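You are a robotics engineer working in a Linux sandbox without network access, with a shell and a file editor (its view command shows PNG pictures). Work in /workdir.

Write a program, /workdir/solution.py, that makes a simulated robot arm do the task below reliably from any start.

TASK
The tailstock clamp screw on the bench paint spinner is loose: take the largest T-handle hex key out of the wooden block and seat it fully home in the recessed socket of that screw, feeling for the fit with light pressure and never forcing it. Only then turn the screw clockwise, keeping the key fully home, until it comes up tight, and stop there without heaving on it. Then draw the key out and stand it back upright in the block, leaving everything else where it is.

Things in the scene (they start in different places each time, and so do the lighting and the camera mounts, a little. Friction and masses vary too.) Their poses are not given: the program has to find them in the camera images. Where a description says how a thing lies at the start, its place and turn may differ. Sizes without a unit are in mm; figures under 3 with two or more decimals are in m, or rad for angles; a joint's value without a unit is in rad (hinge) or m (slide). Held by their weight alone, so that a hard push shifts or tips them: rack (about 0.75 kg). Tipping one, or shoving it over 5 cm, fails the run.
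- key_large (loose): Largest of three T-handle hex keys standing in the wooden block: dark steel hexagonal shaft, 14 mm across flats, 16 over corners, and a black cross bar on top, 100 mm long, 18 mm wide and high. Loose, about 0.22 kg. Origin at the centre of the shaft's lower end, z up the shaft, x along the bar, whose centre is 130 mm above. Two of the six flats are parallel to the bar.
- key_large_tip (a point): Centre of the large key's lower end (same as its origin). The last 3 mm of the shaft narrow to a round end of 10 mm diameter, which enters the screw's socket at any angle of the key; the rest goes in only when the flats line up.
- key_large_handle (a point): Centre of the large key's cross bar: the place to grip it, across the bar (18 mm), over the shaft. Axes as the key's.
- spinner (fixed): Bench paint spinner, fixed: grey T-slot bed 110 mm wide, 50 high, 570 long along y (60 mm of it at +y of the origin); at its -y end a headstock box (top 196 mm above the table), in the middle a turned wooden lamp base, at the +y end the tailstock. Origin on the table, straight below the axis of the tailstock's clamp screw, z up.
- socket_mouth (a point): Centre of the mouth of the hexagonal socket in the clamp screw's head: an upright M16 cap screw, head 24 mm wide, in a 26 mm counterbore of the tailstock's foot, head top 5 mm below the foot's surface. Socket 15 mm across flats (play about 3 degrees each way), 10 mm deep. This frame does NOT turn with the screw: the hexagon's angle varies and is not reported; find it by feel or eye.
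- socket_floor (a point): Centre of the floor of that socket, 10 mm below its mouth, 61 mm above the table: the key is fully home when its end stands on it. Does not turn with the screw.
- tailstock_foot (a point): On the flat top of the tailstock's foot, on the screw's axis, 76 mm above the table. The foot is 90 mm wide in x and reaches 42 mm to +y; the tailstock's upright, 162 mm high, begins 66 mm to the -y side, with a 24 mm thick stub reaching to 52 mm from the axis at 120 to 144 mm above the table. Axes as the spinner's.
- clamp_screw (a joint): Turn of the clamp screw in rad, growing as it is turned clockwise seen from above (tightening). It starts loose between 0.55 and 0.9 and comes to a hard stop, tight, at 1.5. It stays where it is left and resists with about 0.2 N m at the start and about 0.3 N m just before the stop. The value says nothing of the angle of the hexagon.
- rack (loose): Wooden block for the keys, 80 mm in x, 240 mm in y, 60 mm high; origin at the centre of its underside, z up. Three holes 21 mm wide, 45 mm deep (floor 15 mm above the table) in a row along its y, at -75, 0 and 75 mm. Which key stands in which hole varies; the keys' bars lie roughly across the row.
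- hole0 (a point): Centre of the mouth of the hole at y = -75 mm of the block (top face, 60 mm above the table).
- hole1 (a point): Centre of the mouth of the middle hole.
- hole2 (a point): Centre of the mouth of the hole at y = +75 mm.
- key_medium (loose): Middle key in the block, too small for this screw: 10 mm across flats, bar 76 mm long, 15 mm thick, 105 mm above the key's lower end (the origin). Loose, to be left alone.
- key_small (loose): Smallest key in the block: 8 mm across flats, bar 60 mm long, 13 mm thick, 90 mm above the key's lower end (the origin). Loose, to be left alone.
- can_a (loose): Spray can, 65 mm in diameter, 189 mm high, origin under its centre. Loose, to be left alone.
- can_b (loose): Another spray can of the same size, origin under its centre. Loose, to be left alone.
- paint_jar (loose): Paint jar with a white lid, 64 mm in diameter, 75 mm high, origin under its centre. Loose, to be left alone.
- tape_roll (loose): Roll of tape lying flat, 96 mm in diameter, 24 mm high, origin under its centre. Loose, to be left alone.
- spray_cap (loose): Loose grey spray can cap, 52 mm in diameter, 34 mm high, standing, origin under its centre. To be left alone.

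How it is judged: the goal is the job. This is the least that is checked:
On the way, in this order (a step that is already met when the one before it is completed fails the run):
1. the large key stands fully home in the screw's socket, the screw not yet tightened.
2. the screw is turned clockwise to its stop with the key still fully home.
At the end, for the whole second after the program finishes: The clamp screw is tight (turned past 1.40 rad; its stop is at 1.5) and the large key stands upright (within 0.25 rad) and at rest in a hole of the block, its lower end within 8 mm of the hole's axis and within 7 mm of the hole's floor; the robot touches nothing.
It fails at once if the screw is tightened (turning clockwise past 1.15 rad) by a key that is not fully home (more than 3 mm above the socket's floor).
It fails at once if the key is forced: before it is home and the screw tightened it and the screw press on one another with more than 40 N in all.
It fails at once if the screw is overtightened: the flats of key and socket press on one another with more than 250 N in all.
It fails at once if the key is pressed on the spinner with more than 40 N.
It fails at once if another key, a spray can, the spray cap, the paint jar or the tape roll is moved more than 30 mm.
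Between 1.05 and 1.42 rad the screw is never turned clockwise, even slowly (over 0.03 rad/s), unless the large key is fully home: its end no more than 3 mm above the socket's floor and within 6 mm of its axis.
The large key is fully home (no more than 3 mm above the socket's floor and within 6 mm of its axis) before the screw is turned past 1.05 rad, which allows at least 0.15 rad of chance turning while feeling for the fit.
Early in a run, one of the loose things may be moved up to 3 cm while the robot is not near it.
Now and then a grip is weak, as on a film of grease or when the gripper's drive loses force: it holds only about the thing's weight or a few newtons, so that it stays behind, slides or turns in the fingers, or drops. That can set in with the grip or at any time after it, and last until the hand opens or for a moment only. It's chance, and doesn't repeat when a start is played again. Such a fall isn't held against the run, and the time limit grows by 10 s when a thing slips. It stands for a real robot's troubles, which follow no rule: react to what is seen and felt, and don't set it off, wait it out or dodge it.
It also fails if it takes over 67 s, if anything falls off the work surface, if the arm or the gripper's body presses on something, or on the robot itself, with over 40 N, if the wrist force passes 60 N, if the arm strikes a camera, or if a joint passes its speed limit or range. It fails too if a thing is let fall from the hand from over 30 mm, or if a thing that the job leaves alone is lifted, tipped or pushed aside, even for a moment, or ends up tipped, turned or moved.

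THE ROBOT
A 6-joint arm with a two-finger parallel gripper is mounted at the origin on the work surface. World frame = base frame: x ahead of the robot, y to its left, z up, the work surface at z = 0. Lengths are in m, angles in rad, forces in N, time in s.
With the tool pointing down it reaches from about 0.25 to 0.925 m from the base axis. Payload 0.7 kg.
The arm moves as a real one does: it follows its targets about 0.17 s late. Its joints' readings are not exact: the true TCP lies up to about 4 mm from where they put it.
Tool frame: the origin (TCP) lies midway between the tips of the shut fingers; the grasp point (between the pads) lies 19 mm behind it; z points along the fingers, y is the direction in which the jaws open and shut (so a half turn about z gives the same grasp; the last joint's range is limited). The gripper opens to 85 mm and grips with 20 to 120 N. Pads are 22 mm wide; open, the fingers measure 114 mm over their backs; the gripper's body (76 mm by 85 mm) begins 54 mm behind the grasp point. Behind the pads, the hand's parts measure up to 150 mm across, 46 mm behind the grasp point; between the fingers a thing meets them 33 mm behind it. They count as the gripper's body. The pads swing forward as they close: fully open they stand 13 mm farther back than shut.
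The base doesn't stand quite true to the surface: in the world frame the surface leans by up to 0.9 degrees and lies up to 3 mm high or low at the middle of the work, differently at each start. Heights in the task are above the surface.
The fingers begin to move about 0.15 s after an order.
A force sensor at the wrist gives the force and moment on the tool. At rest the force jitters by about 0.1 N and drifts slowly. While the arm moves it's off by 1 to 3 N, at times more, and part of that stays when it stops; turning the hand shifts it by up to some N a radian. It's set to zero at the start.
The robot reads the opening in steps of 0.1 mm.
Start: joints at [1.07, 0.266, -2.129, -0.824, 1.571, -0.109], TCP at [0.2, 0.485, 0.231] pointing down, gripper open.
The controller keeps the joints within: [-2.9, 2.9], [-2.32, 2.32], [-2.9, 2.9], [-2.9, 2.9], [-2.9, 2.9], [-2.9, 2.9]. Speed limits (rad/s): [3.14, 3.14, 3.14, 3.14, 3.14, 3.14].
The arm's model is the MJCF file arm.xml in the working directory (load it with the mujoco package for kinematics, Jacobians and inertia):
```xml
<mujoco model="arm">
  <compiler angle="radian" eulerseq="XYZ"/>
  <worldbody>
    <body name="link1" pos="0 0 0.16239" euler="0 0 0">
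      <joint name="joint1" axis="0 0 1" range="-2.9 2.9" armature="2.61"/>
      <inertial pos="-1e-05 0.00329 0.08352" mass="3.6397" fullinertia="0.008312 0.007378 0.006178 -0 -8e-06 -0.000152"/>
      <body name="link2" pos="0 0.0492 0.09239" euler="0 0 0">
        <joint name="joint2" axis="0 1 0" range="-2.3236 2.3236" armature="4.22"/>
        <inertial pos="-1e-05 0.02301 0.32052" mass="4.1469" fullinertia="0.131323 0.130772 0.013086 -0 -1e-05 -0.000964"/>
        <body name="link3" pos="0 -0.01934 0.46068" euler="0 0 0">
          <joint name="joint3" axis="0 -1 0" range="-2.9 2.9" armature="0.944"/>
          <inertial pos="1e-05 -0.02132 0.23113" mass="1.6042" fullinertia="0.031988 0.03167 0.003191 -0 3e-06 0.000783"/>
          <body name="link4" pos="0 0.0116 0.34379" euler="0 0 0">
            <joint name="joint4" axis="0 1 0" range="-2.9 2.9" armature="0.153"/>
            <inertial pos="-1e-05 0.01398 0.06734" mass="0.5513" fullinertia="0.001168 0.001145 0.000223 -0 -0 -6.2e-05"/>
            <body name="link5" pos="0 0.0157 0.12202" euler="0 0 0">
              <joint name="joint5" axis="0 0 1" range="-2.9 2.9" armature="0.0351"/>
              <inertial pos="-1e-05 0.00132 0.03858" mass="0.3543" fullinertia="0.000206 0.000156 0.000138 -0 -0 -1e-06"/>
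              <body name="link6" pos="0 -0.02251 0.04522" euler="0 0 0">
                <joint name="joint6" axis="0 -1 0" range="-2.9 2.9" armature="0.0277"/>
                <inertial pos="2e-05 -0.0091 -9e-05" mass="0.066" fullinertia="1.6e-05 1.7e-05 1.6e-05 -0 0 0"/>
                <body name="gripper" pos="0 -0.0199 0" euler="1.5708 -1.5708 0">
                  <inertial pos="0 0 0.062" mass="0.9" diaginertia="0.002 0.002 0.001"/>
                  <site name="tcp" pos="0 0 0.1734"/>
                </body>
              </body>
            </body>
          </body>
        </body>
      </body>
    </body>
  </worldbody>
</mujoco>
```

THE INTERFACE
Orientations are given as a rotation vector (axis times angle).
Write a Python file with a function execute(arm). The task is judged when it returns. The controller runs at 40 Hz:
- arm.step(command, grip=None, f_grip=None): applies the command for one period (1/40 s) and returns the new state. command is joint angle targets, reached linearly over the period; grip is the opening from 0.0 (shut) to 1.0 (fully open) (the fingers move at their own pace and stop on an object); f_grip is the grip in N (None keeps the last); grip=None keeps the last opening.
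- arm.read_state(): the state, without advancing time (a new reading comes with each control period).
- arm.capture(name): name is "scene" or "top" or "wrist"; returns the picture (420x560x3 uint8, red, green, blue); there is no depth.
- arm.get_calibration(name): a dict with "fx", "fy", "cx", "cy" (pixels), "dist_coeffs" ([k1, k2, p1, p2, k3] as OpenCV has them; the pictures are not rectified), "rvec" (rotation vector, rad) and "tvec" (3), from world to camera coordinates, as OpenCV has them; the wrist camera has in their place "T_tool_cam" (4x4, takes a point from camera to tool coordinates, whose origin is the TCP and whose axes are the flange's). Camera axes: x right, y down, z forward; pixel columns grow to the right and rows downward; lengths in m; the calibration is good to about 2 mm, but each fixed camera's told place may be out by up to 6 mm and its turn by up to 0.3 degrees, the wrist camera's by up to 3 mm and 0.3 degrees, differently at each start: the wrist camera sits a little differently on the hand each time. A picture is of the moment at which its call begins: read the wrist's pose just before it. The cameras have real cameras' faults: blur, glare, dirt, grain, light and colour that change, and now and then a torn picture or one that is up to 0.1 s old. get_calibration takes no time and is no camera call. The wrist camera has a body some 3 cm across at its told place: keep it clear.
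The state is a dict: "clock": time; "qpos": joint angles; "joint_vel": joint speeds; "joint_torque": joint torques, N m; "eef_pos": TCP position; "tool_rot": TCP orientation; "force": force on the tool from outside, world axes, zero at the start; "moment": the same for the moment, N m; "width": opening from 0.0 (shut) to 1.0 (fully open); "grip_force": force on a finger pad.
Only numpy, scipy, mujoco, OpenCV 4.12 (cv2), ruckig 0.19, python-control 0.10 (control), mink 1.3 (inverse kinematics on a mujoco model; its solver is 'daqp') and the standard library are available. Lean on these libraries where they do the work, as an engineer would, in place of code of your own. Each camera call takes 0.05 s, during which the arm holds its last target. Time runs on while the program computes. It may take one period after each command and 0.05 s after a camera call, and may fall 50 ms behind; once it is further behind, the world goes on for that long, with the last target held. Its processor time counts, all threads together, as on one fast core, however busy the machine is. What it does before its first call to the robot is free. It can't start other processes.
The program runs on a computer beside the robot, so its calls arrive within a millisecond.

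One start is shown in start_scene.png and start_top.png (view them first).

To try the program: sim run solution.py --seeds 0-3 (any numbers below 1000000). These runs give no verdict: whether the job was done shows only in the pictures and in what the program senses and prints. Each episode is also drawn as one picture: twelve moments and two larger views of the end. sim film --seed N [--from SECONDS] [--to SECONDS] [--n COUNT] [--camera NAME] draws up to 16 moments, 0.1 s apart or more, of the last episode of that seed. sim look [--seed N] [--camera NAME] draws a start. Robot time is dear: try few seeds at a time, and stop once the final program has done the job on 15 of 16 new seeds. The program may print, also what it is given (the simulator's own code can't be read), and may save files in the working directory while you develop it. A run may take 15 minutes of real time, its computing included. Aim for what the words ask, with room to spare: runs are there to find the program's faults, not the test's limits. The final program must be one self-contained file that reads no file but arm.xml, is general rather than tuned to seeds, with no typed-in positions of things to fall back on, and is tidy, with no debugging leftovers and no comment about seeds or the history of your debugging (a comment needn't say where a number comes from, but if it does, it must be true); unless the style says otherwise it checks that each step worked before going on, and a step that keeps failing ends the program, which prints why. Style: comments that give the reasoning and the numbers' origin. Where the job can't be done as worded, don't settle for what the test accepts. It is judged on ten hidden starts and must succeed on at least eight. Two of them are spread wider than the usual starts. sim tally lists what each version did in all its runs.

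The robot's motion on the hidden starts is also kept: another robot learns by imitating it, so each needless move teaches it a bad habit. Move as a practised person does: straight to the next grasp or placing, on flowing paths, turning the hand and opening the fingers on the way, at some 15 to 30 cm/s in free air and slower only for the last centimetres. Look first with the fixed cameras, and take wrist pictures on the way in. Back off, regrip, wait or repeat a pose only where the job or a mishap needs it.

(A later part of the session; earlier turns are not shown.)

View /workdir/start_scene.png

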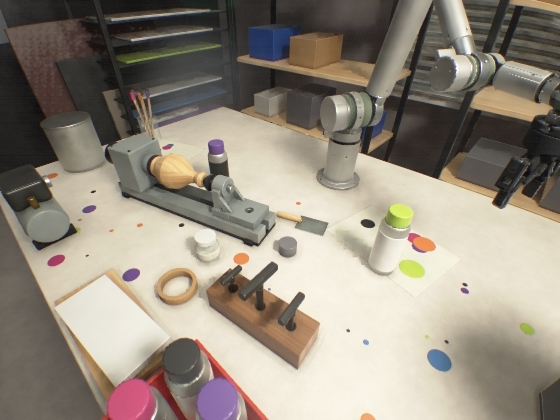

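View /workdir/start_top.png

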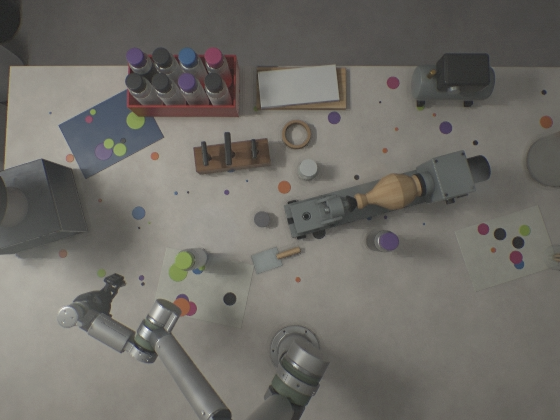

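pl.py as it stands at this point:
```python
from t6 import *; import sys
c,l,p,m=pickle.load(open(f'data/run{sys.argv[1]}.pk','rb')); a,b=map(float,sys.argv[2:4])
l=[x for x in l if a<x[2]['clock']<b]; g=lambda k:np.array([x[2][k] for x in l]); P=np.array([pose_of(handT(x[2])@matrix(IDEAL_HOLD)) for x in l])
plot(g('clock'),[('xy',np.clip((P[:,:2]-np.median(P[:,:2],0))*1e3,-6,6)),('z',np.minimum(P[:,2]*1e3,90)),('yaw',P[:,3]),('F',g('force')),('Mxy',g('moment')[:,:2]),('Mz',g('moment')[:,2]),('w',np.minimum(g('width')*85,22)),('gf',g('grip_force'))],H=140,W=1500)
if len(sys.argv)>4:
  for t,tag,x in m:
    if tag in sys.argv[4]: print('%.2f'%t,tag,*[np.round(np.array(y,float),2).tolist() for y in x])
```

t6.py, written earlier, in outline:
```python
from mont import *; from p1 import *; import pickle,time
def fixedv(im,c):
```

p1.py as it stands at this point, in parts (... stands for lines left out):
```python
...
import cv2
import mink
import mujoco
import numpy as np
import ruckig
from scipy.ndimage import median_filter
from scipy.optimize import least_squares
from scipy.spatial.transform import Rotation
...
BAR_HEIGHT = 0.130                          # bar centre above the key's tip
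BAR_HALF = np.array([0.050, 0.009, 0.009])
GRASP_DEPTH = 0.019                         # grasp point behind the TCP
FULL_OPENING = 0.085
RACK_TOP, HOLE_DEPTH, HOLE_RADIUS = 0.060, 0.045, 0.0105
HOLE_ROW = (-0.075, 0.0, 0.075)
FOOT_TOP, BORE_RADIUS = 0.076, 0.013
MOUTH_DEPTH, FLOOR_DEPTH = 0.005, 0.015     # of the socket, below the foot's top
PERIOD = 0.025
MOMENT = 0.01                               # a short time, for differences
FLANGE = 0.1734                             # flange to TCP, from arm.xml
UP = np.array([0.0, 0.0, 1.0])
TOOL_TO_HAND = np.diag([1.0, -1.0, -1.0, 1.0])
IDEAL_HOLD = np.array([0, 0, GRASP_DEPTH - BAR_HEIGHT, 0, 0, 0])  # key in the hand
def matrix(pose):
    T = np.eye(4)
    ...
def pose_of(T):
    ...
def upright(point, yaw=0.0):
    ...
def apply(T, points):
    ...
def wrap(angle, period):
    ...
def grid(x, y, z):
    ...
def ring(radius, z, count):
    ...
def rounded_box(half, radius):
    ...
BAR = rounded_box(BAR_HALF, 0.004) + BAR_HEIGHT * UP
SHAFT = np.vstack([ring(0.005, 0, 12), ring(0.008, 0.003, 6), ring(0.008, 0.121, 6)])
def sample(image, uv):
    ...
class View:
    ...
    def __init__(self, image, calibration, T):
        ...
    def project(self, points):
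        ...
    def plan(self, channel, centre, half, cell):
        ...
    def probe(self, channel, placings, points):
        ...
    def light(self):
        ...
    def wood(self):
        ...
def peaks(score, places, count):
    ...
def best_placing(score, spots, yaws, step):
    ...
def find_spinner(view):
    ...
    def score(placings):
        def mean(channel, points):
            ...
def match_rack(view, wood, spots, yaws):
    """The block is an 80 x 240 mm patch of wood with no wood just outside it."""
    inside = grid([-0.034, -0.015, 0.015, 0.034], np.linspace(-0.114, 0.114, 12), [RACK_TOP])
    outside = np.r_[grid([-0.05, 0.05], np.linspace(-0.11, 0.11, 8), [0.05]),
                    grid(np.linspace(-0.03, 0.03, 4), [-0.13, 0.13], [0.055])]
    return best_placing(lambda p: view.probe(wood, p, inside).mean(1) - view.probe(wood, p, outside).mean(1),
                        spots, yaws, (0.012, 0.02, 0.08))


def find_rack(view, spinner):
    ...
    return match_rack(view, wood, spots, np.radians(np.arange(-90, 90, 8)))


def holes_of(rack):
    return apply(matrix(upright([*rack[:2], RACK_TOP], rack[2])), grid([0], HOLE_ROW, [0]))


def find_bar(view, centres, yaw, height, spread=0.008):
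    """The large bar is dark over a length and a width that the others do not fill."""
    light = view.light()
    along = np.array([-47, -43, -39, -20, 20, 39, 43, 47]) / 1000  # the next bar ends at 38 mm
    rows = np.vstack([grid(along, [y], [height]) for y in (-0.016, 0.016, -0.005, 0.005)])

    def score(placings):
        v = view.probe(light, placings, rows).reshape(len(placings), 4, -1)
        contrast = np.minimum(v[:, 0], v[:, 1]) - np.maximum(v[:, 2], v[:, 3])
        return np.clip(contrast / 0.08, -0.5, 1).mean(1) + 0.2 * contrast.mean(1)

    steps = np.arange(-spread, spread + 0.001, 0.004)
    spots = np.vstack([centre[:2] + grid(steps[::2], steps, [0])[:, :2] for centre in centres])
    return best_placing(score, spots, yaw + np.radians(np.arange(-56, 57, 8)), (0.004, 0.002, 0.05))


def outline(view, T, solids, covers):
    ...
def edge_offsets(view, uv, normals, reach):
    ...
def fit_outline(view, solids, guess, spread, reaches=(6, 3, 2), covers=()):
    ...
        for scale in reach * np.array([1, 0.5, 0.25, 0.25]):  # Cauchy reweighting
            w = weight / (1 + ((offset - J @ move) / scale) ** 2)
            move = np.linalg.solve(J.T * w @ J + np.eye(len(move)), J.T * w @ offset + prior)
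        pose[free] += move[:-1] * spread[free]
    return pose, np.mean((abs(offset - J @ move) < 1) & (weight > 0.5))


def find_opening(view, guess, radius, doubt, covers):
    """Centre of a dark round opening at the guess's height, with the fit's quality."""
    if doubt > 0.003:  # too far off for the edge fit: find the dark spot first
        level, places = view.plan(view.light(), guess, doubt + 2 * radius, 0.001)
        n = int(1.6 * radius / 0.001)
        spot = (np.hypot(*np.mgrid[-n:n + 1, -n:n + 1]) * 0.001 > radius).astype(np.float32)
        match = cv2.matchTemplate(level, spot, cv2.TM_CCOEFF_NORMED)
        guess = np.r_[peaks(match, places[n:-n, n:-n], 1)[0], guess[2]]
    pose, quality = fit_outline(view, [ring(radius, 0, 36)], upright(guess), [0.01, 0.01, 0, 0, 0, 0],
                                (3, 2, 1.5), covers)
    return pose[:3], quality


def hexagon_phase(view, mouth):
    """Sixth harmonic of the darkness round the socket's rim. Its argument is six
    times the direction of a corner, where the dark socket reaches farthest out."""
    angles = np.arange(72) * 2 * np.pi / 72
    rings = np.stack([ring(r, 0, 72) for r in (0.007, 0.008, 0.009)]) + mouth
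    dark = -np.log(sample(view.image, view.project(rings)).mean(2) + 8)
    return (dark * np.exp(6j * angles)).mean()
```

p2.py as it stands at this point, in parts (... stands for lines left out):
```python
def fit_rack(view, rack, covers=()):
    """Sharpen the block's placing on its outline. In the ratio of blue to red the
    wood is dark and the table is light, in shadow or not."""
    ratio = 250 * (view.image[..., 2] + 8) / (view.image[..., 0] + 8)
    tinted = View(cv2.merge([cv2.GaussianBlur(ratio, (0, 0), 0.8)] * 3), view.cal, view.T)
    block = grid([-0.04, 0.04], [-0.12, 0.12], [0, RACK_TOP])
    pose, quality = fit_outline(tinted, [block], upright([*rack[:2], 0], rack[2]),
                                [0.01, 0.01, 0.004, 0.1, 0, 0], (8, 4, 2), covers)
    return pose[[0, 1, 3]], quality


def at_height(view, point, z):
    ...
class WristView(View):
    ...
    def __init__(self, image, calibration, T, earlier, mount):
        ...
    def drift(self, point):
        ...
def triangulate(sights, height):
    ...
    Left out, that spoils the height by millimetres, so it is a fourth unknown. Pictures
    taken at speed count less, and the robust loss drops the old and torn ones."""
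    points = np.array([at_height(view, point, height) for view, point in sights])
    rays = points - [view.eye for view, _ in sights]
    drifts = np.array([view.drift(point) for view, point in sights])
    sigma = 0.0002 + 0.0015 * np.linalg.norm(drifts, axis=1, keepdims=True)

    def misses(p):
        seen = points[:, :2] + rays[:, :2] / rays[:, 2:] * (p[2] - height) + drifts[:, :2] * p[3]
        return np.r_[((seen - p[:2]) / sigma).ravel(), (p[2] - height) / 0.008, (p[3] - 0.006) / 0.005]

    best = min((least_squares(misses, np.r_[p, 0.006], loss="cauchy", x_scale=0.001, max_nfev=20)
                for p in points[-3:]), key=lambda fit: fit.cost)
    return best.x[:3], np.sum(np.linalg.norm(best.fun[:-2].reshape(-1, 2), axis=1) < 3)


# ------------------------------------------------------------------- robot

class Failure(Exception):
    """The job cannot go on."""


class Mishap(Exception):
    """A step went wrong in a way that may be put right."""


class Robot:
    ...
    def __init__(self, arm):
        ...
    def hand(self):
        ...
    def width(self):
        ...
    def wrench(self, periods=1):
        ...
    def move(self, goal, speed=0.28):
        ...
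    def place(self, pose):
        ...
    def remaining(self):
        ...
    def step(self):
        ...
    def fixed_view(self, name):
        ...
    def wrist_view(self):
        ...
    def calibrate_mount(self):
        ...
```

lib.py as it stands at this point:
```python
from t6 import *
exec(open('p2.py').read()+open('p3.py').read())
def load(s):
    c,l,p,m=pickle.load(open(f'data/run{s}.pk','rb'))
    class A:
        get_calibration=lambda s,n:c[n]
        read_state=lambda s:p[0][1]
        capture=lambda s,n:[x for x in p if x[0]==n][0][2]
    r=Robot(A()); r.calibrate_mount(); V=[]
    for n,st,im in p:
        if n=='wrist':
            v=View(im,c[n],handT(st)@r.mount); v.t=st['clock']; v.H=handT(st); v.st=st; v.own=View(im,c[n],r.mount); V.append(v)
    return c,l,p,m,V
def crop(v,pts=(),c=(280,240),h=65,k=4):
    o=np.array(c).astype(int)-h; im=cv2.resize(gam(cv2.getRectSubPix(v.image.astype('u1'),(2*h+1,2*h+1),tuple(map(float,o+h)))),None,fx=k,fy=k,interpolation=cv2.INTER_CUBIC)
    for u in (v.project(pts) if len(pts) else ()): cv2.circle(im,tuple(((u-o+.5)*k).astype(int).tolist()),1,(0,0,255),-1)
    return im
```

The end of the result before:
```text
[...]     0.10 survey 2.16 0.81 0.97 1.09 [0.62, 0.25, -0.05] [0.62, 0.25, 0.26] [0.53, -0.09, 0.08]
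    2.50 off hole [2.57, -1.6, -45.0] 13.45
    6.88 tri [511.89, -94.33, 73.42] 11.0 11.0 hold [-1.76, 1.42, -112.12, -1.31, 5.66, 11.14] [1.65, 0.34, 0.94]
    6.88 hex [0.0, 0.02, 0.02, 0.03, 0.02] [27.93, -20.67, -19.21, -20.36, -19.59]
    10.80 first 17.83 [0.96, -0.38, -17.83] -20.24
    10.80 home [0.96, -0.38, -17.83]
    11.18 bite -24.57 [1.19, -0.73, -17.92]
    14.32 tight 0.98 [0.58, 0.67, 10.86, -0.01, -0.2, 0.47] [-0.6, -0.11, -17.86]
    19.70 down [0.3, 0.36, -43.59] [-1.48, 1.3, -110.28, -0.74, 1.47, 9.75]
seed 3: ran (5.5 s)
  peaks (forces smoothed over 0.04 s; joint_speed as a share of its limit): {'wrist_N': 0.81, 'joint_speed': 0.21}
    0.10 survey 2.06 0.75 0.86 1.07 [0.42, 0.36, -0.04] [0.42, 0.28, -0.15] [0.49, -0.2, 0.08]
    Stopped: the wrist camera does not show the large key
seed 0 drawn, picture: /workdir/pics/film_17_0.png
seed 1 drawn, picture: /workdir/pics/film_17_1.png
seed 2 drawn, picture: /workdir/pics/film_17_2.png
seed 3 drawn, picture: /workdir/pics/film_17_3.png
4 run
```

```bash
cd /workdir; python pl.py 3 0 30 sight | head -9; python pl.py 0 7 30 open;python pl.py 1 7 30 open; python pl.py 2 8 21 hold,open,sight; cp m.png n.png; python -c "
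from lib import *
I=[]
for s in (5,9):
  d=pickle.load(open(f'data/start{s}.pk','rb')); v=fixedv(d['top'],d['ctop']); sp,a=find_spinner(v); r,b=find_rack(v,sp); print(r,b)
  I+=[crop(x,holes_of(r),x.project(holes_of(r)[1]),70,3) for x in (v,View(cv2.merge([v.wood()*255]*3),v.cal,v.T))]
V=load(3)[4]; I+=[crop(v,(),(280,220),70,3) for v in V[2:10:2]]
c,l,p,m,V=load(0); I+=[crop(v,(),v.project(np.array([.51,-.09,.076])),70,3) for v in V if 4.5<v.t<6.3]
mont(I,4)"
```

View /workdir/m.png

View /workdir/n.png

```text
1.25 sight [417.12, 279.71, 17.29, -171.96] 0.81 [422.23, 372.69, -34.73] 0.71
1.40 sight [417.34, 279.66, 19.58, -172.9] 0.83 [420.82, 356.1, -42.11] 0.79
1.55 sight [400.32, 292.62, 15.21, 331.03] 0.43 [421.45, 355.36, -45.43] 0.76
1.70 sight [393.81, 348.09, 15.45, -320.7] 0.37 [419.2, 353.97, -22.67] 0.81
1.85 sight [399.84, 350.06, 17.13, -483.95] 0.5 [417.86, 352.73, -29.4] 0.78
2.00 sight [400.12, 347.11, 17.32, -395.75] 0.33 [418.71, 352.63, -28.96] 0.78
2.15 sight [404.84, 341.82, 15.08, -261.53] 0.45 [418.74, 352.5, -29.03] 0.78
2.30 sight [405.21, 342.25, 15.03, -287.41] 0.52 [419.31, 352.49, -28.1] 0.77
2.45 sight [404.87, 342.79, 16.28, -288.57] 0.47 [418.64, 352.61, -28.4] 0.76
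4.72 open [508.59, -88.54, 76.0] 1.0 [-36.87, 263.2, 63.2]
4.88 open [510.21, -97.27, 76.0] 1.0 [-36.35, 249.37, 73.24]
5.03 open [508.75, -90.38, 76.0] 0.9 [-25.51, 208.89, 76.68]
5.17 open [509.48, -100.92, 76.0] 0.97 [-19.44, 179.49, 76.58]
5.33 open [507.88, -92.18, 76.0] 0.84 [-13.27, 129.77, 76.44]
5.47 open [507.82, -92.16, 76.0] 0.84 [-9.41, 91.73, 74.85]
5.62 open [504.35, -90.3, 76.0] 0.94 [0.4, 60.6, 67.53]
5.78 open [507.6, -90.05, 76.0] 1.0 [3.47, 42.78, 55.98]
5.92 open [507.48, -90.35, 76.0] 0.94 [5.0, 37.1, 40.88]
6.08 open [507.9, -90.21, 76.0] 0.97 [5.37, 34.57, 28.11]
6.22 open [507.13, -90.47, 76.0] 0.71 [6.23, 30.57, 20.79]
4.78 open [548.21, 7.98, 76.0] 0.91 [-119.1, 257.3, 71.18]
4.92 open [547.51, 7.16, 76.0] 0.9 [-101.89, 219.86, 71.1]
5.08 open [547.35, 6.9, 76.0] 0.9 [-85.25, 181.65, 71.0]
5.22 open [546.27, 6.12, 76.0] 0.86 [-70.07, 143.36, 71.04]
5.38 open [545.97, 6.75, 76.0] 0.83 [-54.33, 105.36, 70.06]
5.53 open [544.27, 7.62, 76.0] 0.89 [-38.43, 73.15, 62.27]
5.67 open [544.31, 7.78, 76.0] 1.0 [-25.68, 52.74, 51.47]
5.83 open [544.43, 7.73, 76.0] 1.0 [-21.87, 43.82, 36.75]
5.97 open [544.58, 7.61, 76.0] 1.0 [-20.36, 40.85, 25.6]
6.12 open [544.69, 7.54, 76.0] 1.0 [-18.76, 37.53, 20.49]
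1.90 sight [613.51, 248.27, 14.88, 237.06] 0.79 [610.93, 250.78, -42.23] 0.83
2.05 sight [612.95, 248.95, 19.17, 238.21] 0.85 [611.05, 250.5, -38.05] 0.85
2.20 sight [612.89, 248.19, 12.77, 237.01] 0.88 [610.69, 250.5, -35.21] 0.87
2.35 sight [611.17, 249.08, 13.45, 227.53] 0.88 [610.38, 250.75, -32.84] 0.9
2.50 sight [616.1, 250.7, 13.34, 245.73] 0.82 [610.32, 250.68, -31.54] 0.94
3.77 hold [-0.21, 1.4, -112.62, 0.4, -21.06, 10.13] [-2.94, 0.08, 17.34] 0.7
3.92 hold [-0.63, 1.23, -112.13, 0.68, -17.03, 8.45] [-2.84, 0.13, 17.85] 0.83
4.08 hold [0.21, 1.4, -111.9, 0.88, -22.71, 9.66] [-2.74, 0.15, 18.06] 0.89
4.22 hold [-6.98, 0.43, -110.98, 1.32, 30.21, 1.98] [-3.05, 0.18, 18.96] 0.64
4.38 hold [1.0, 0.18, -112.44, 0.39, -31.21, 0.83] [-3.05, 0.07, 17.49] 0.72
4.53 hold [6.52, -0.51, -112.75, -0.35, -71.79, -3.96] [-2.8, 0.01, 16.91] 0.86
4.67 hold [-1.76, 0.78, -110.67, 1.0, -6.69, 4.98] [-2.63, 0.14, 19.32] 0.9
4.83 hold [-1.3, 0.62, -110.69, 1.07, -10.25, 3.75] [-2.63, 0.13, 19.3] 0.96
4.97 hold [-1.32, 0.53, -110.57, 1.09, -9.9, 3.04] [-2.6, 0.14, 19.42] 0.97
5.12 hold [-1.31, 1.14, -110.78, -0.16, -12.06, 8.53] [-2.88, 0.03, 19.2] 0.96
5.28 hold [-1.37, 0.7, -110.59, 0.91, -9.06, 4.49] [-2.55, 0.12, 19.4] 0.96
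5.28 open [513.3, -93.35, 76.0] 1.0 [81.05, 276.52, 73.63]
5.42 hold [-1.62, 0.64, -110.67, 1.16, -8.18, 3.9] [-2.68, 0.13, 19.32] 1.0
5.42 open [512.91, -94.68, 76.0] 0.93 [71.7, 238.63, 74.04]
5.58 hold [-1.76, 1.5, -111.14, -1.31, 3.27, 11.93] [-1.34, -0.05, 18.85] 0.86
5.58 open [512.5, -95.37, 76.0] 0.97 [61.68, 199.16, 74.14]
5.72 hold [-1.65, 1.56, -111.1, -1.04, 5.65, 12.24] [-0.92, -0.03, 18.89] 0.95
5.72 open [511.95, -96.39, 76.0] 0.83 [51.64, 159.85, 74.13]
5.88 hold [-1.26, 1.52, -110.49, 0.17, 5.66, 11.14] [-0.52, 0.07, 19.5] 0.93
5.88 open [512.04, -96.05, 76.0] 0.87 [41.32, 119.65, 74.19]
6.03 hold [-1.86, 1.5, -110.77, -1.27, 7.26, 11.92] [-0.92, -0.05, 19.22] 0.88
6.03 open [512.39, -95.74, 76.0] 0.91 [32.01, 84.03, 72.63]
6.17 hold [2.84, 0.55, -113.36, -1.74, -29.97, 5.16] [-1.06, -0.11, 16.58] 0.75
6.17 open [512.69, -94.53, 76.0] 0.88 [26.14, 57.27, 66.51]
6.33 hold [1.17, 0.82, -112.65, -1.19, -16.87, 6.85] [-1.02, -0.07, 17.33] 0.89
6.33 open [512.83, -94.33, 76.0] 1.0 [23.3, 44.21, 53.11]
6.47 hold [-1.96, 1.1, -112.12, -1.4, 6.99, 8.73] [-1.05, -0.04, 17.88] 0.92
6.47 open [512.95, -94.36, 76.0] 0.94 [21.79, 40.6, 36.68]
6.62 hold [-2.24, 1.42, -112.56, -2.37, 7.72, 11.71] [-1.24, -0.11, 17.43] 0.9
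6.62 open [513.01, -94.25, 76.0] 0.81 [20.97, 38.91, 24.13]
6.78 hold [-1.95, 1.23, -112.46, -1.8, 5.9, 9.91] [-1.19, -0.06, 17.53] 0.93
6.78 open [513.16, -94.25, 76.0] 0.81 [20.07, 34.99, 18.23]
10.80 hold [0.0, 0.83, -112.13, -1.43, -9.47, 6.91] [-1.23, -0.06, 17.86] 0.89
15.38 hold [1.35, 0.03, -111.38, -0.47, -16.89, 0.13] [-0.84, 0.02, 18.6] 0.78
15.57 hold [3.34, 0.78, -111.88, -1.5, -32.93, 6.47] [-0.94, -0.06, 18.04] 0.88
15.78 hold [-1.58, 0.99, -110.1, -0.08, 7.13, 6.78] [-0.65, 0.11, 19.89] 0.81
15.97 hold [-0.9, 1.73, -109.94, -1.05, 1.97, 12.78] [-0.65, 0.06, 20.05] 1.0
16.18 hold [-0.75, 1.8, -110.35, -0.87, 0.98, 13.29] [-0.62, 0.07, 19.64] 0.95
16.38 hold [-1.73, 1.33, -110.27, -0.72, 7.32, 9.87] [-0.78, 0.04, 19.72] 0.99
16.57 hold [-1.54, 1.27, -110.39, -0.77, -8.17, 9.63] [-2.6, 0.02, 19.6] 0.89
16.77 hold [-1.41, 0.72, -110.29, 0.93, -10.66, 4.51] [-2.8, 0.14, 19.7] 0.97
16.98 hold [-1.68, 1.1, -111.0, -0.61, 4.53, 8.14] [-1.09, 0.04, 18.99] 0.85
21.27 sight [609.41, 249.33, 12.72, 242.34] 1.0 [607.82, 249.77, -29.71] 0.92
[ 0.54  0.36 -0.07] 0.51268005
[ 0.57  0.29 -0.34] 0.7172981
```

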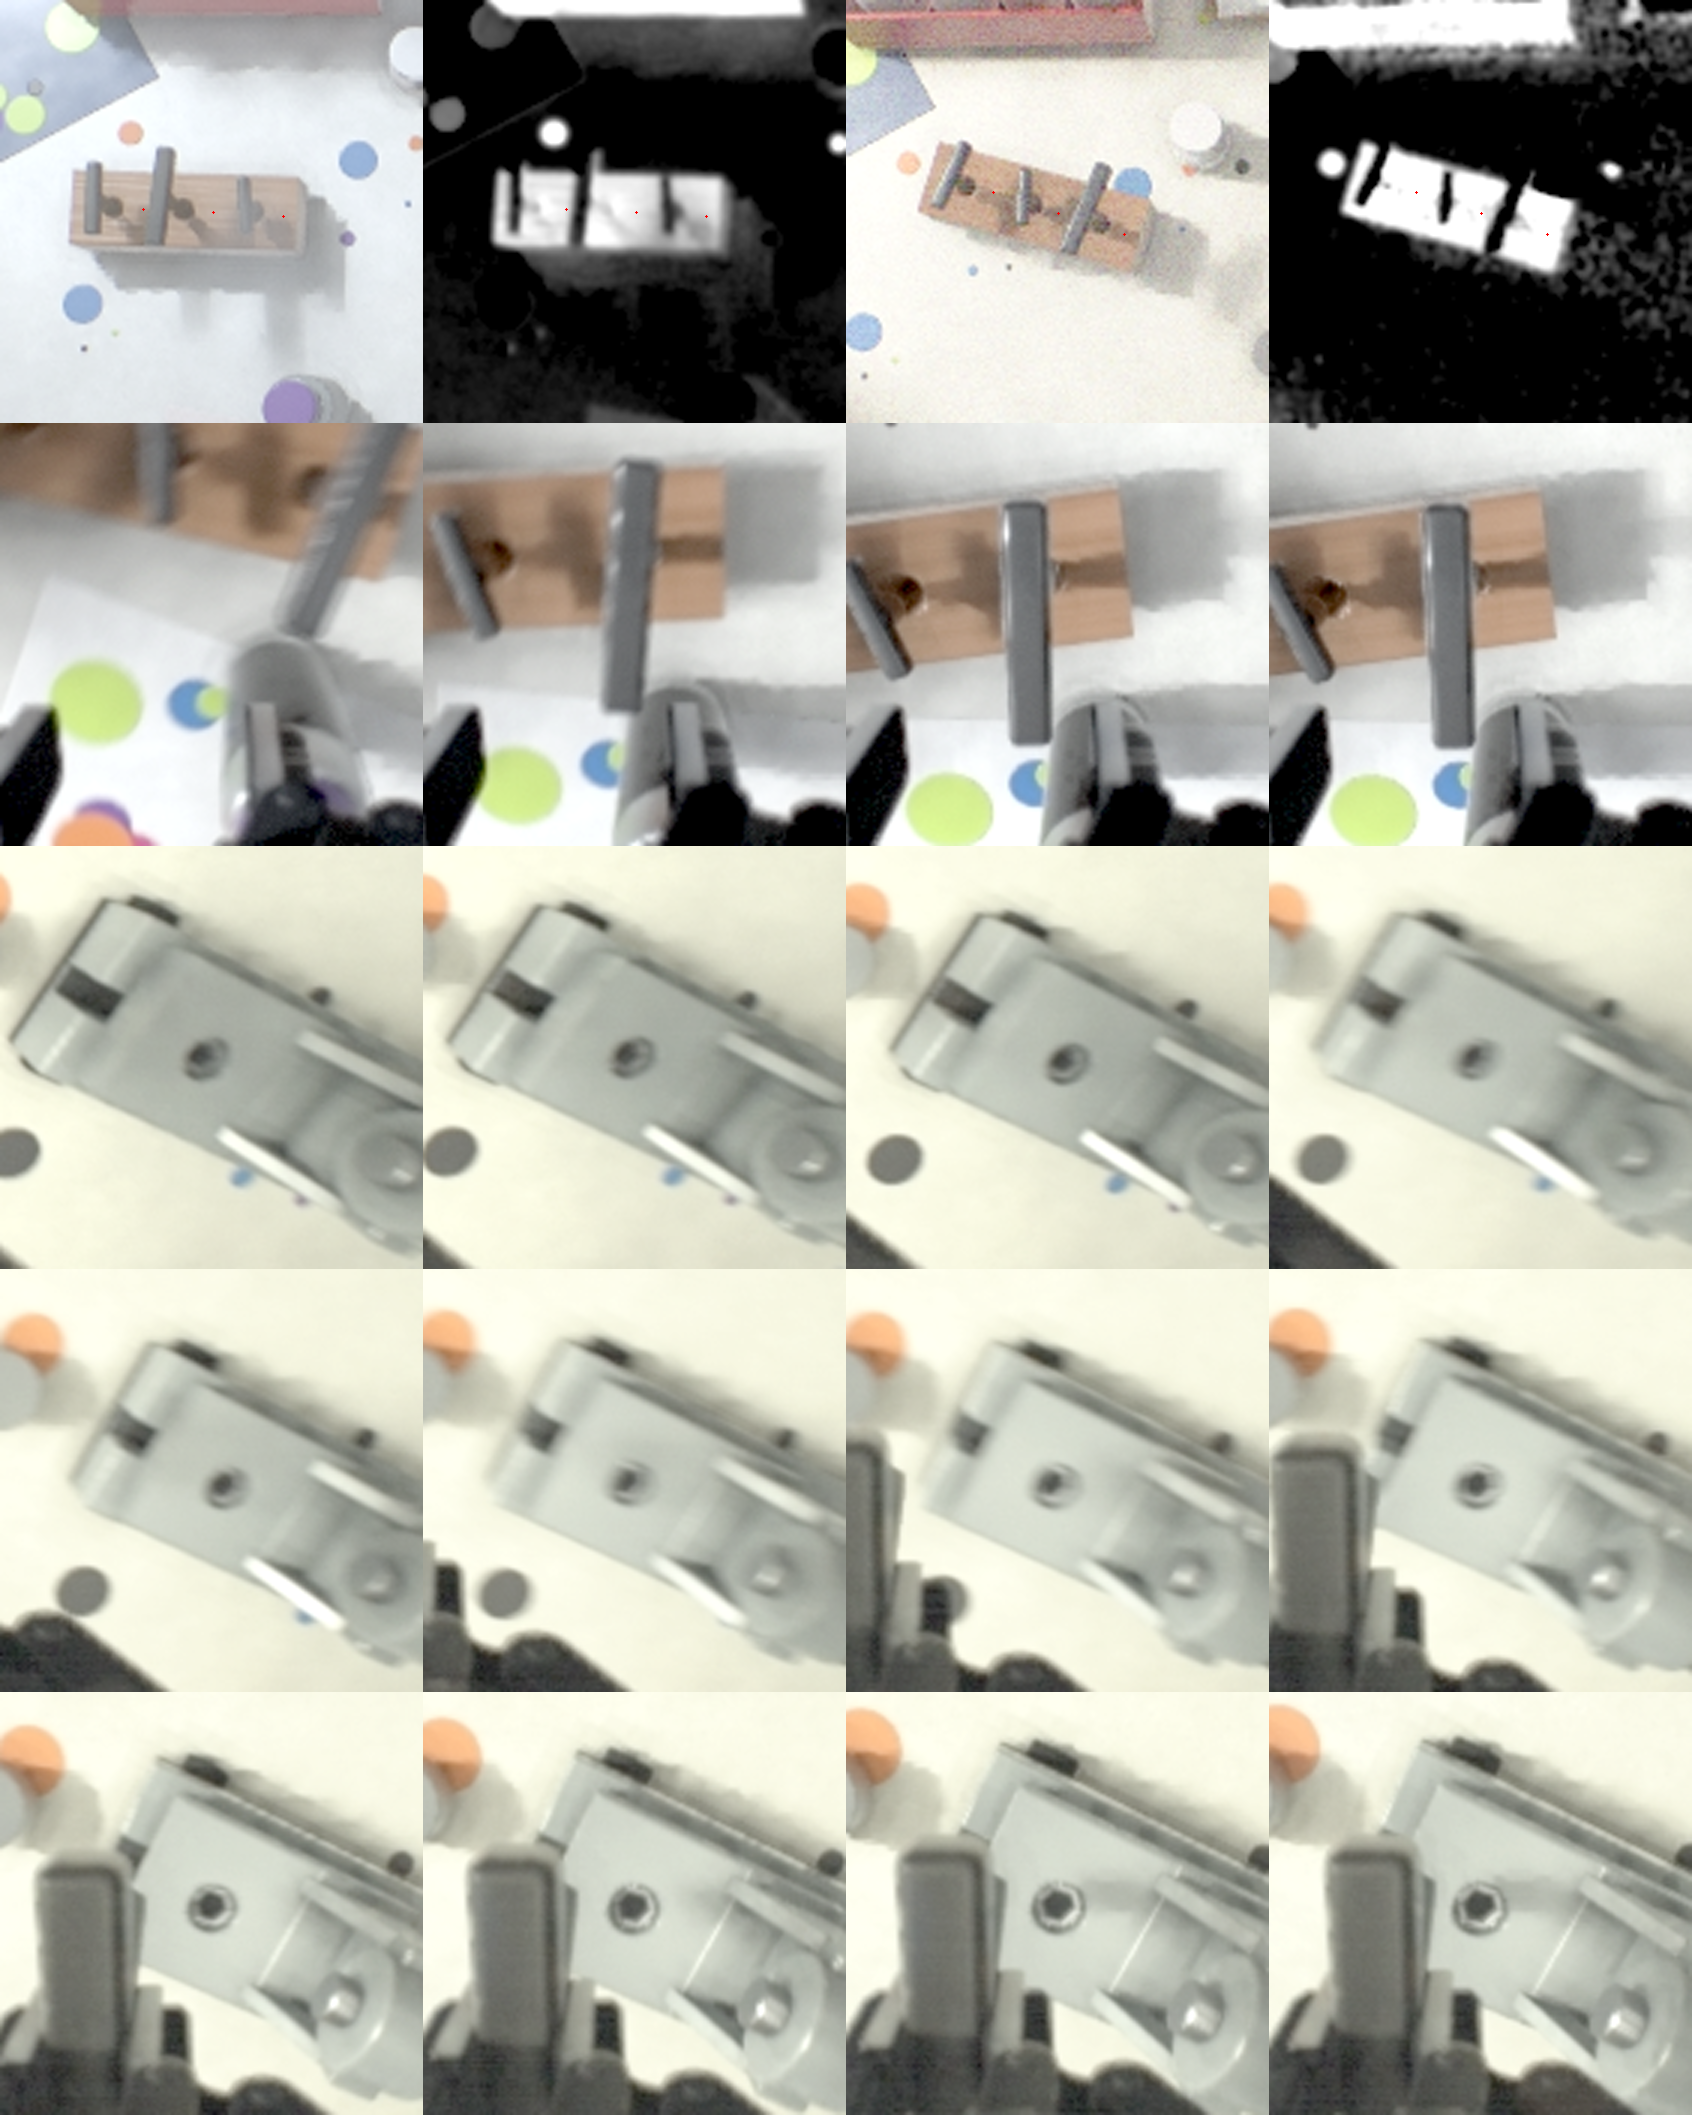

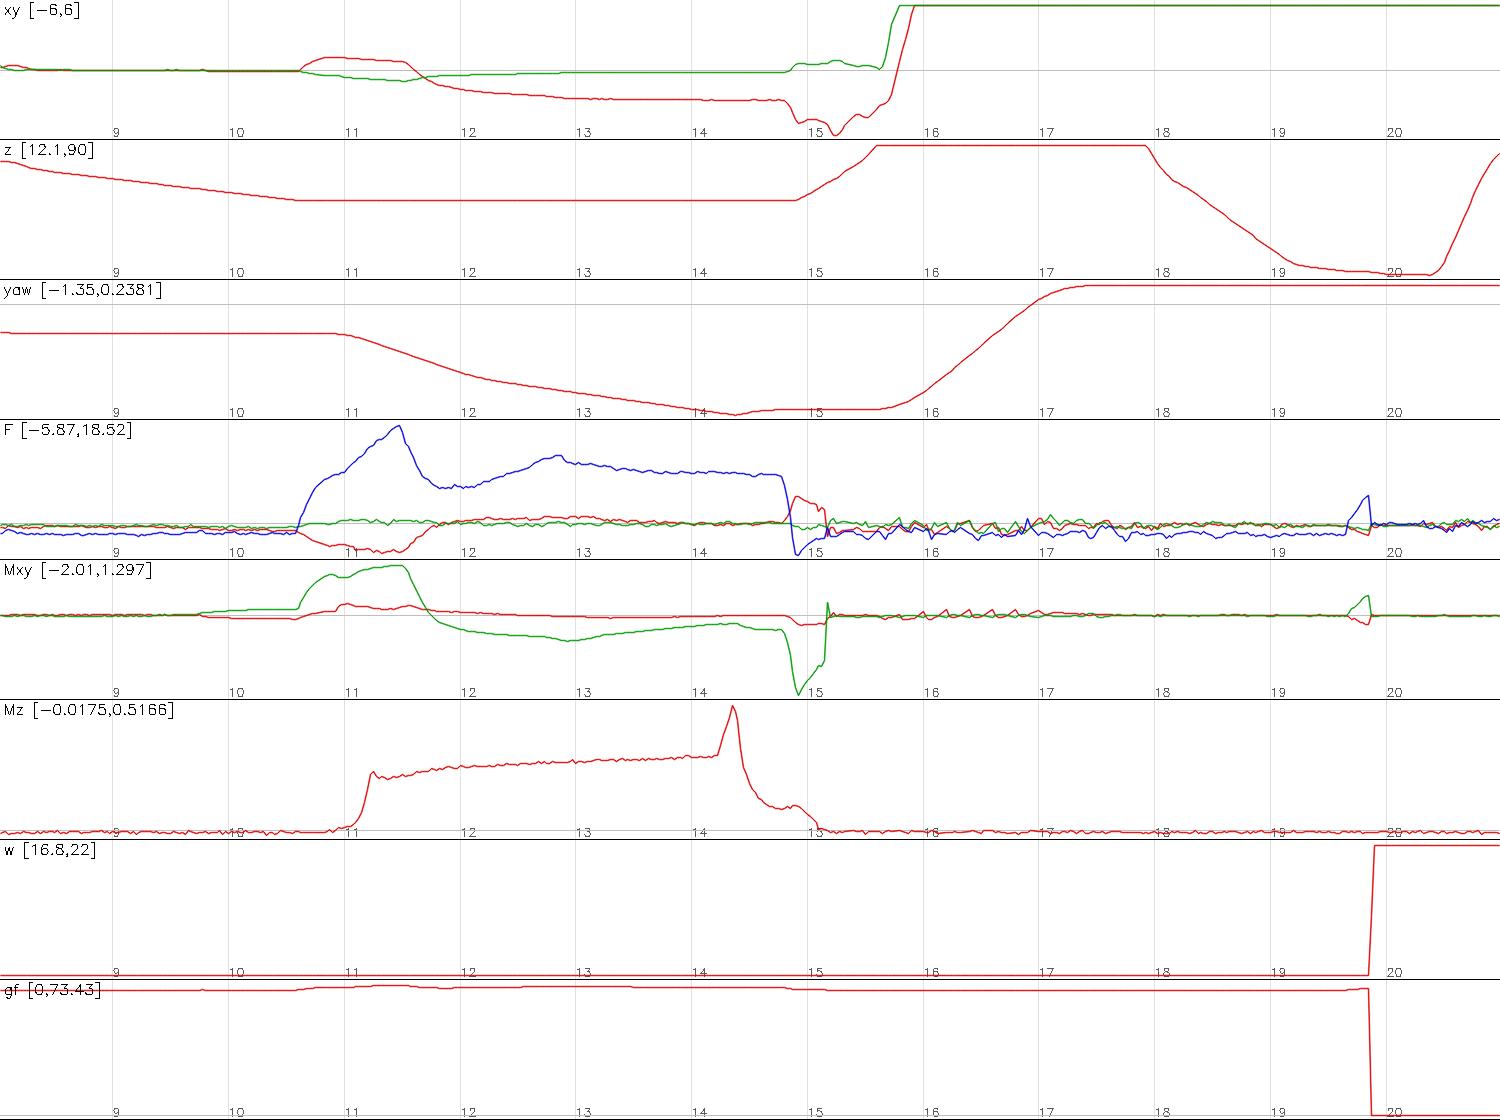

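```bash
cd /workdir; python - <<'E'
s=open('p1.py').read()
a=s.index('    inside = grid([-0.034'); b=s.index('    return best_placing(lambda p: view.probe(wood')
s=s[:a]+'''    inside = grid([-0.032, 0, 0.032], np.linspace(-0.114, 0.114, 16), [RACK_TOP])
    outside = np.r_[grid([-0.05, 0.05], np.linspace(-0.11, 0.11, 8), [0.05]),
                    grid([-0.025, 0.025], [-0.16, -0.15, -0.14, -0.13, 0.13, 0.14, 0.15, 0.16], [0.055])]
'''+s[b:]
s=s.replace('''def find_bar(view, centres, yaw, height, spread=0.008):
    """The large bar is dark over a length and a width that the others do not fill."""
    light = view.light()''','''def find_bar(view, wood, centres, yaw, height):
    """The large bar is darker or greyer than its surroundings over a length and a width
    that the others do not fill. A leaning key's bar is up to 16 mm off its hole."""
    light = view.light() + 0.4 * wood''').replace("np.arange(-spread, spread + 0.001, 0.004)","np.linspace(-0.016, 0.016, 9)")
a=s.index('def find_opening'); b=s.index('def hexagon_phase')
s=s[:a]+'''def find_bore(view, guess, covers):
    """Centre of the counterbore, within 22 mm of the guess and at its height, with the
    fit's quality. The screw's head may glint or be dark, but the gap round it is always
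    darker than the foot, so the search is for a rim that brightens outwards all round."""
    level, places = view.plan(view.light(), guess, 0.042, 0.001)
    slopes = np.gradient(level)
    size = np.hypot(*slopes) + 0.02  # strong and faint edges count nearly alike
    offsets = np.mgrid[-20:21, -20:21] * 0.001
    radius = np.hypot(*offsets) + 1e-9
    rim = np.exp(-0.5 * ((radius - BORE_RADIUS) / 0.0007) ** 2)
    score = sum(cv2.matchTemplate(slope / size, np.float32(rim * offset / radius / rim.sum()), cv2.TM_CCORR)
                for slope, offset in zip(slopes, offsets))
    score += cv2.matchTemplate(level, np.float32(radius > BORE_RADIUS), cv2.TM_CCOEFF_NORMED)
    guess = np.r_[peaks(score, places[20:-20, 20:-20], 1)[0], guess[2]]
    pose, quality = fit_outline(view, [ring(BORE_RADIUS, 0, 36)], upright(guess),
                                [0.01, 0.01, 0, 0, 0, 0], (1.5, 1.5), covers)
    return pose[:3], quality


'''+s[b:]
open('p1.py','w').write(s)
s=open('p2.py').read()
s=s.replace("[0, RACK_TOP])\n","[RACK_TOP])  # its sides mirror the table\n").replace("on its outline","on the outline of its top")
a=s.index('    def misses(p)'); b=s.index('# ------------------------------------------------------------------- robot')
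s=s[:a]+'''    def misses(p):
        seen = points[:, :2] + rays[:, :2] / rays[:, 2:] * (p[2] - height) + drifts[:, :2] * p[3]
        return (seen - p[:2]) / sigma

    def residuals(p):
        miss = misses(p)
        capped = miss / np.sqrt(1 + (miss ** 2).sum(1, keepdims=True) / 2.5 ** 2)
        return np.r_[capped.ravel(), (p[2] - height) / 0.0035, (p[3] - 0.006) / 0.003]

    best = min((least_squares(residuals, np.r_[p, 0.006], method="lm", x_scale=0.001, max_nfev=60)
                for p in points[-4:]), key=lambda fit: fit.cost).x
    return best[:3], np.sum(np.linalg.norm(misses(best), axis=1) < 3)


'''+s[b:]
open('p2.py','w').write(s)
E
cat > lib.py <<'E'
from t6 import *
exec(open('p2.py').read()+open('p3.py').read())
def dbg(*a): pass
def load(s):
    c,l,p,m=pickle.load(open(f'data/run{s}.pk','rb'))
    class A:
        i=0
        get_calibration=lambda s,n:c[n]
        read_state=lambda s:p[s.i][1]
        capture=lambda s,n:p[s.i][2]
    a=A(); r=Robot(a); r.calibrate_mount(); V=[]
    for a.i,(n,st,im) in enumerate(p):
        if n=='wrist':
            v=r.wrist_view(); v.t=st['clock']; v.st=st; V.append(v)
    return c,l,p,m,V
def crop(v,pts=(),c=(280,240),h=65,k=4):
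    o=np.array(c).astype(int)-h; im=cv2.resize(gam(cv2.getRectSubPix(v.image.astype('u1'),(2*h+1,2*h+1),tuple(map(float,o+h)))),None,fx=k,fy=k,interpolation=cv2.INTER_CUBIC)
    for u in (v.project(pts) if len(pts) else ()): cv2.circle(im,tuple(((u-o+.5)*k).astype(int).tolist()),1,(0,0,255),-1)
    return im
E
cat > t9.py <<'E'
from lib import *
for s in range(10):
    d=pickle.load(open(f'data/start{s}.pk','rb')); v=fixedv(d['top'],d['ctop']); sp,a=find_spinner(v); r,b=find_rack(v,sp); r,q=fit_rack(v,r)
    ks=[find_bar(v,v.wood(),[h],r[2],.146) for h in holes_of(r)]; i=np.argmax([k[1] for k in ks]); k=ks[i][0]
    print(s,np.r_[b,q],np.array([k[1] for k in ks]),np.array([fit_outline(v,[BAR],upright([*k[:2],.015],k[2]),[.01,.01,0,.2,0,0],(2,1.5))[1] for k,_ in ks]),(k[:2]-holes_of(r)[i,:2])*1e3)
c,l,p,m,V=load(3)
for v in V[1:7]:
    r,q=fit_rack(v,np.array([.419,.353,-.03])); ks=[find_bar(v,v.wood(),[h],r[2],.146) for h in holes_of(r)]; k=ks[0][0]
    po,q2=fit_outline(v,[BAR],upright([*k[:2],.015],k[2]),[.01,.01,0.005,.2,0,0]);print(holes_of(r)[0]*1e3,np.r_[q,q2],np.array([k[1] for k in ks]),po[:4]*1e3)
for s,g in ((0,[.517,-.085,.0736]),(1,[.537,.018,.075]),(2,[.525,-.087,.0745])):
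    c,l,p,m,V=load(s); T=[x[0] for x in m if x[1]=='open']; S=[]
    for v in V:
        if T[0]-.1<v.t<T[-1]:
            o,q=find_bore(v,np.array(g),[]); print(o[:2]*1e3,round(q,2),v.drift(o)[:2]); S.append((v,o))
    t=time.time(); o,n=triangulate(S,g[2]); print('tri',o*1e3,n,time.time()-t)
E
python t9.py
```

```text
0 [0.52 0.63] [0.43 0.4  0.41] [0.25 0.41 0.35] [-15.4   6. ]
1 [0.85 0.96] [0.62 1.1  0.85] [0.49 0.98 0.35] [1.  2.3]
2 [0.86 0.96] [0.74 1.12 0.75] [0.55 0.9  0.78] [5.8 1.2]
3 [0.76 0.92] [1.09 0.39 0.58] [1.   0.36 0.74] [ 0.6 -0.3]
4 [0.79 0.95] [1.07 0.63 0.67] [0.94 0.37 0.61] [1.6 2.3]
5 [0.63 0.94] [0.52 1.1  0.79] [0.27 0.81 0.66] [-0.6  1.8]
6 [0.8 0.8] [1.13 0.95 0.43] [1.   0.81 0.47] [4.  4.8]
7 [0.82 0.95] [0.87 0.61 1.12] [0.5  0.58 0.94] [-1.8 -0.8]
8 [0.79 0.95] [1.1 0.6 0.4] [0.96 0.71 0.19] [0.  1.2]
9 [0.79 0.94] [1.1  0.52 0.68] [0.98 0.55 0.77] [3.6 0.5]
[417.77 282.3   60.  ] [0.68 0.8 ] [1.11 0.53 0.66] [ 416.9   280.02   17.85 -171.77]
[417.68 281.19  60.  ] [0.77 0.83] [1.14 0.61 0.51] [ 417.34  279.65   19.53 -172.74]
[418.02 280.44  60.  ] [0.77 0.81] [1.12 0.6  0.76] [ 418.47  278.72   14.93 -175.29]
[418.15 280.08  60.  ] [0.82 0.76] [0.89 1.2  0.31] [ 417.95  279.44   16.49 -177.9 ]
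[416.87 279.58  60.  ] [0.77 0.81] [1.1  1.22 0.3 ] [ 416.42  280.54   12.94 -165.71]
[418.32 279.88  60.  ] [0.84 0.8 ] [1.11 1.2  0.41] [ 415.96  280.65   11.94 -162.82]
[508.27 -90.63] 1.0 [-0.02  0.17]
[509.89 -99.23] 1.0 [-0.05  0.23]
[507.72 -91.16] 0.9 [-0.06  0.27]
[ 509.02 -102.47] 0.97 [-0.04  0.28]
[507.34 -92.88] 0.84 [-0.02  0.28]
[507.28 -92.94] 0.84 [-0.04  0.22]
[507.21 -91.77] 0.82 [-0.09  0.15]
[506.98 -90.48] 1.0 [-0.05  0.05]
[506.79 -90.76] 0.97 [-0.04  0.  ]
[507.26 -90.63] 1.0 [-0.02  0.02]
[507.27 -90.56] 1.0 [-0.    0.02]
tri [506.77 -90.67  72.62] 9 0.021494150161743164
[547.92   7.69] 0.9 [-0.19  0.22]
[547.48   6.84] 0.9 [-0.19  0.23]
[546.5    7.07] 0.84 [-0.17  0.24]
[544.92   7.36] 0.78 [-0.15  0.24]
[543.48   7.13] 0.72 [-0.15  0.22]
[543.86   7.63] 0.89 [-0.13  0.16]
[544.13   7.67] 1.0 [-0.08  0.08]
[544.24   7.63] 1.0 [-0.04  0.02]
[544.38   7.53] 1.0 [-0.02  0.01]
[544.49   7.47] 1.0 [-0.02  0.02]
tri [544.17   7.61  74.58] 8 0.018071651458740234
[512.56 -94.61] 1.0 [0.1  0.25]
[512.21 -95.77] 0.93 [0.11 0.26]
[511.89 -96.23] 0.97 [0.1  0.27]
[511.44 -96.91] 0.83 [0.1  0.27]
[511.68 -95.77] 0.77 [0.08 0.26]
[511.93 -96.03] 0.91 [0.05 0.2 ]
[512.16 -94.81] 0.88 [-0.01  0.12]
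[512.32 -94.49] 1.0 [-0.03  0.04]
[512.39 -94.49] 0.94 [-0.04  0.01]
[512.58 -94.4 ] 0.86 [-0.02  0.02]
[512.75 -94.32] 0.92 [-0.    0.03]
tri [512.17 -94.35  73.97] 11 0.0128021240234375
```

```bash
cd /workdir; python -c "
from lib import *
I=[]
for s in range(10):
  d=pickle.load(open(f'data/start{s}.pk','rb')); v=fixedv(d['top'],d['ctop']); sp,a=find_spinner(v); r,b=find_rack(v,sp); v2=fixedv(d['scene'],d['cscene']); r2,b2=find_rack(v2,sp); sp2,a2=find_spinner(v2); print(r*1e3,b,r2*1e3,b2,(sp2-sp)*1e3,a2)
  if s==0: mont([crop(x,holes_of(r),x.project(holes_of(r)[1]),90,3) for x in (v,View(cv2.merge([v.wood()*255]*3),v.cal,v.T))],2)
"
```

View /workdir/m.png

```text
[793.4  304.   -22.91] 0.52406996 [482.   257.   132.35] 0.7290405 [-11.7 -14.   27. ] 1.9342711
[ 386.    371.   -118.53] 0.8475359 [ 437.4   361.   -154.91] 0.7104424 [ 11.9   -3.   -65.72] 2.0117004
[617.   254.   -58.91] 0.86019814 [635.6  258.   -67.28] 0.70966834 [ -2.3   9.5 -21. ] 1.9897375
[422.   351.   -34.91] 0.75997406 [459.6  357.   -98.91] 0.7004415 [ 6.4  15.4  83.72] 1.9981476
[525.2  376.   -54.91] 0.78972155 [ 551.    378.   -114.91] 0.7448647 [ 8.4 -6.  25.5] 2.034136
[537.8  390.   -34.91] 0.62755704 [563.6  393.    53.09] 0.6929124 [ 6.7  0.3 39. ] 2.112013
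[ 541.    349.   -314.16] 0.7990417 [ 572.    346.   -254.16] 0.6782809 [-4.  -7.4 37.5] 1.9350313
[ 482.    216.   -154.53] 0.8152469 [ 509.    220.   -134.53] 0.6839528 [-10.6   9.4 -34.5] 2.0780933
[ 528.2   301.   -206.53] 0.79198956 [ 567.8   304.   -194.53] 0.68613243 [ 8.8 76.8 31.5] 1.8543234
[ 577.4   317.   -314.16] 0.78805614 [ 582.2   321.   -381.79] 0.69564474 [1.4 6.  3. ] 1.964422
```

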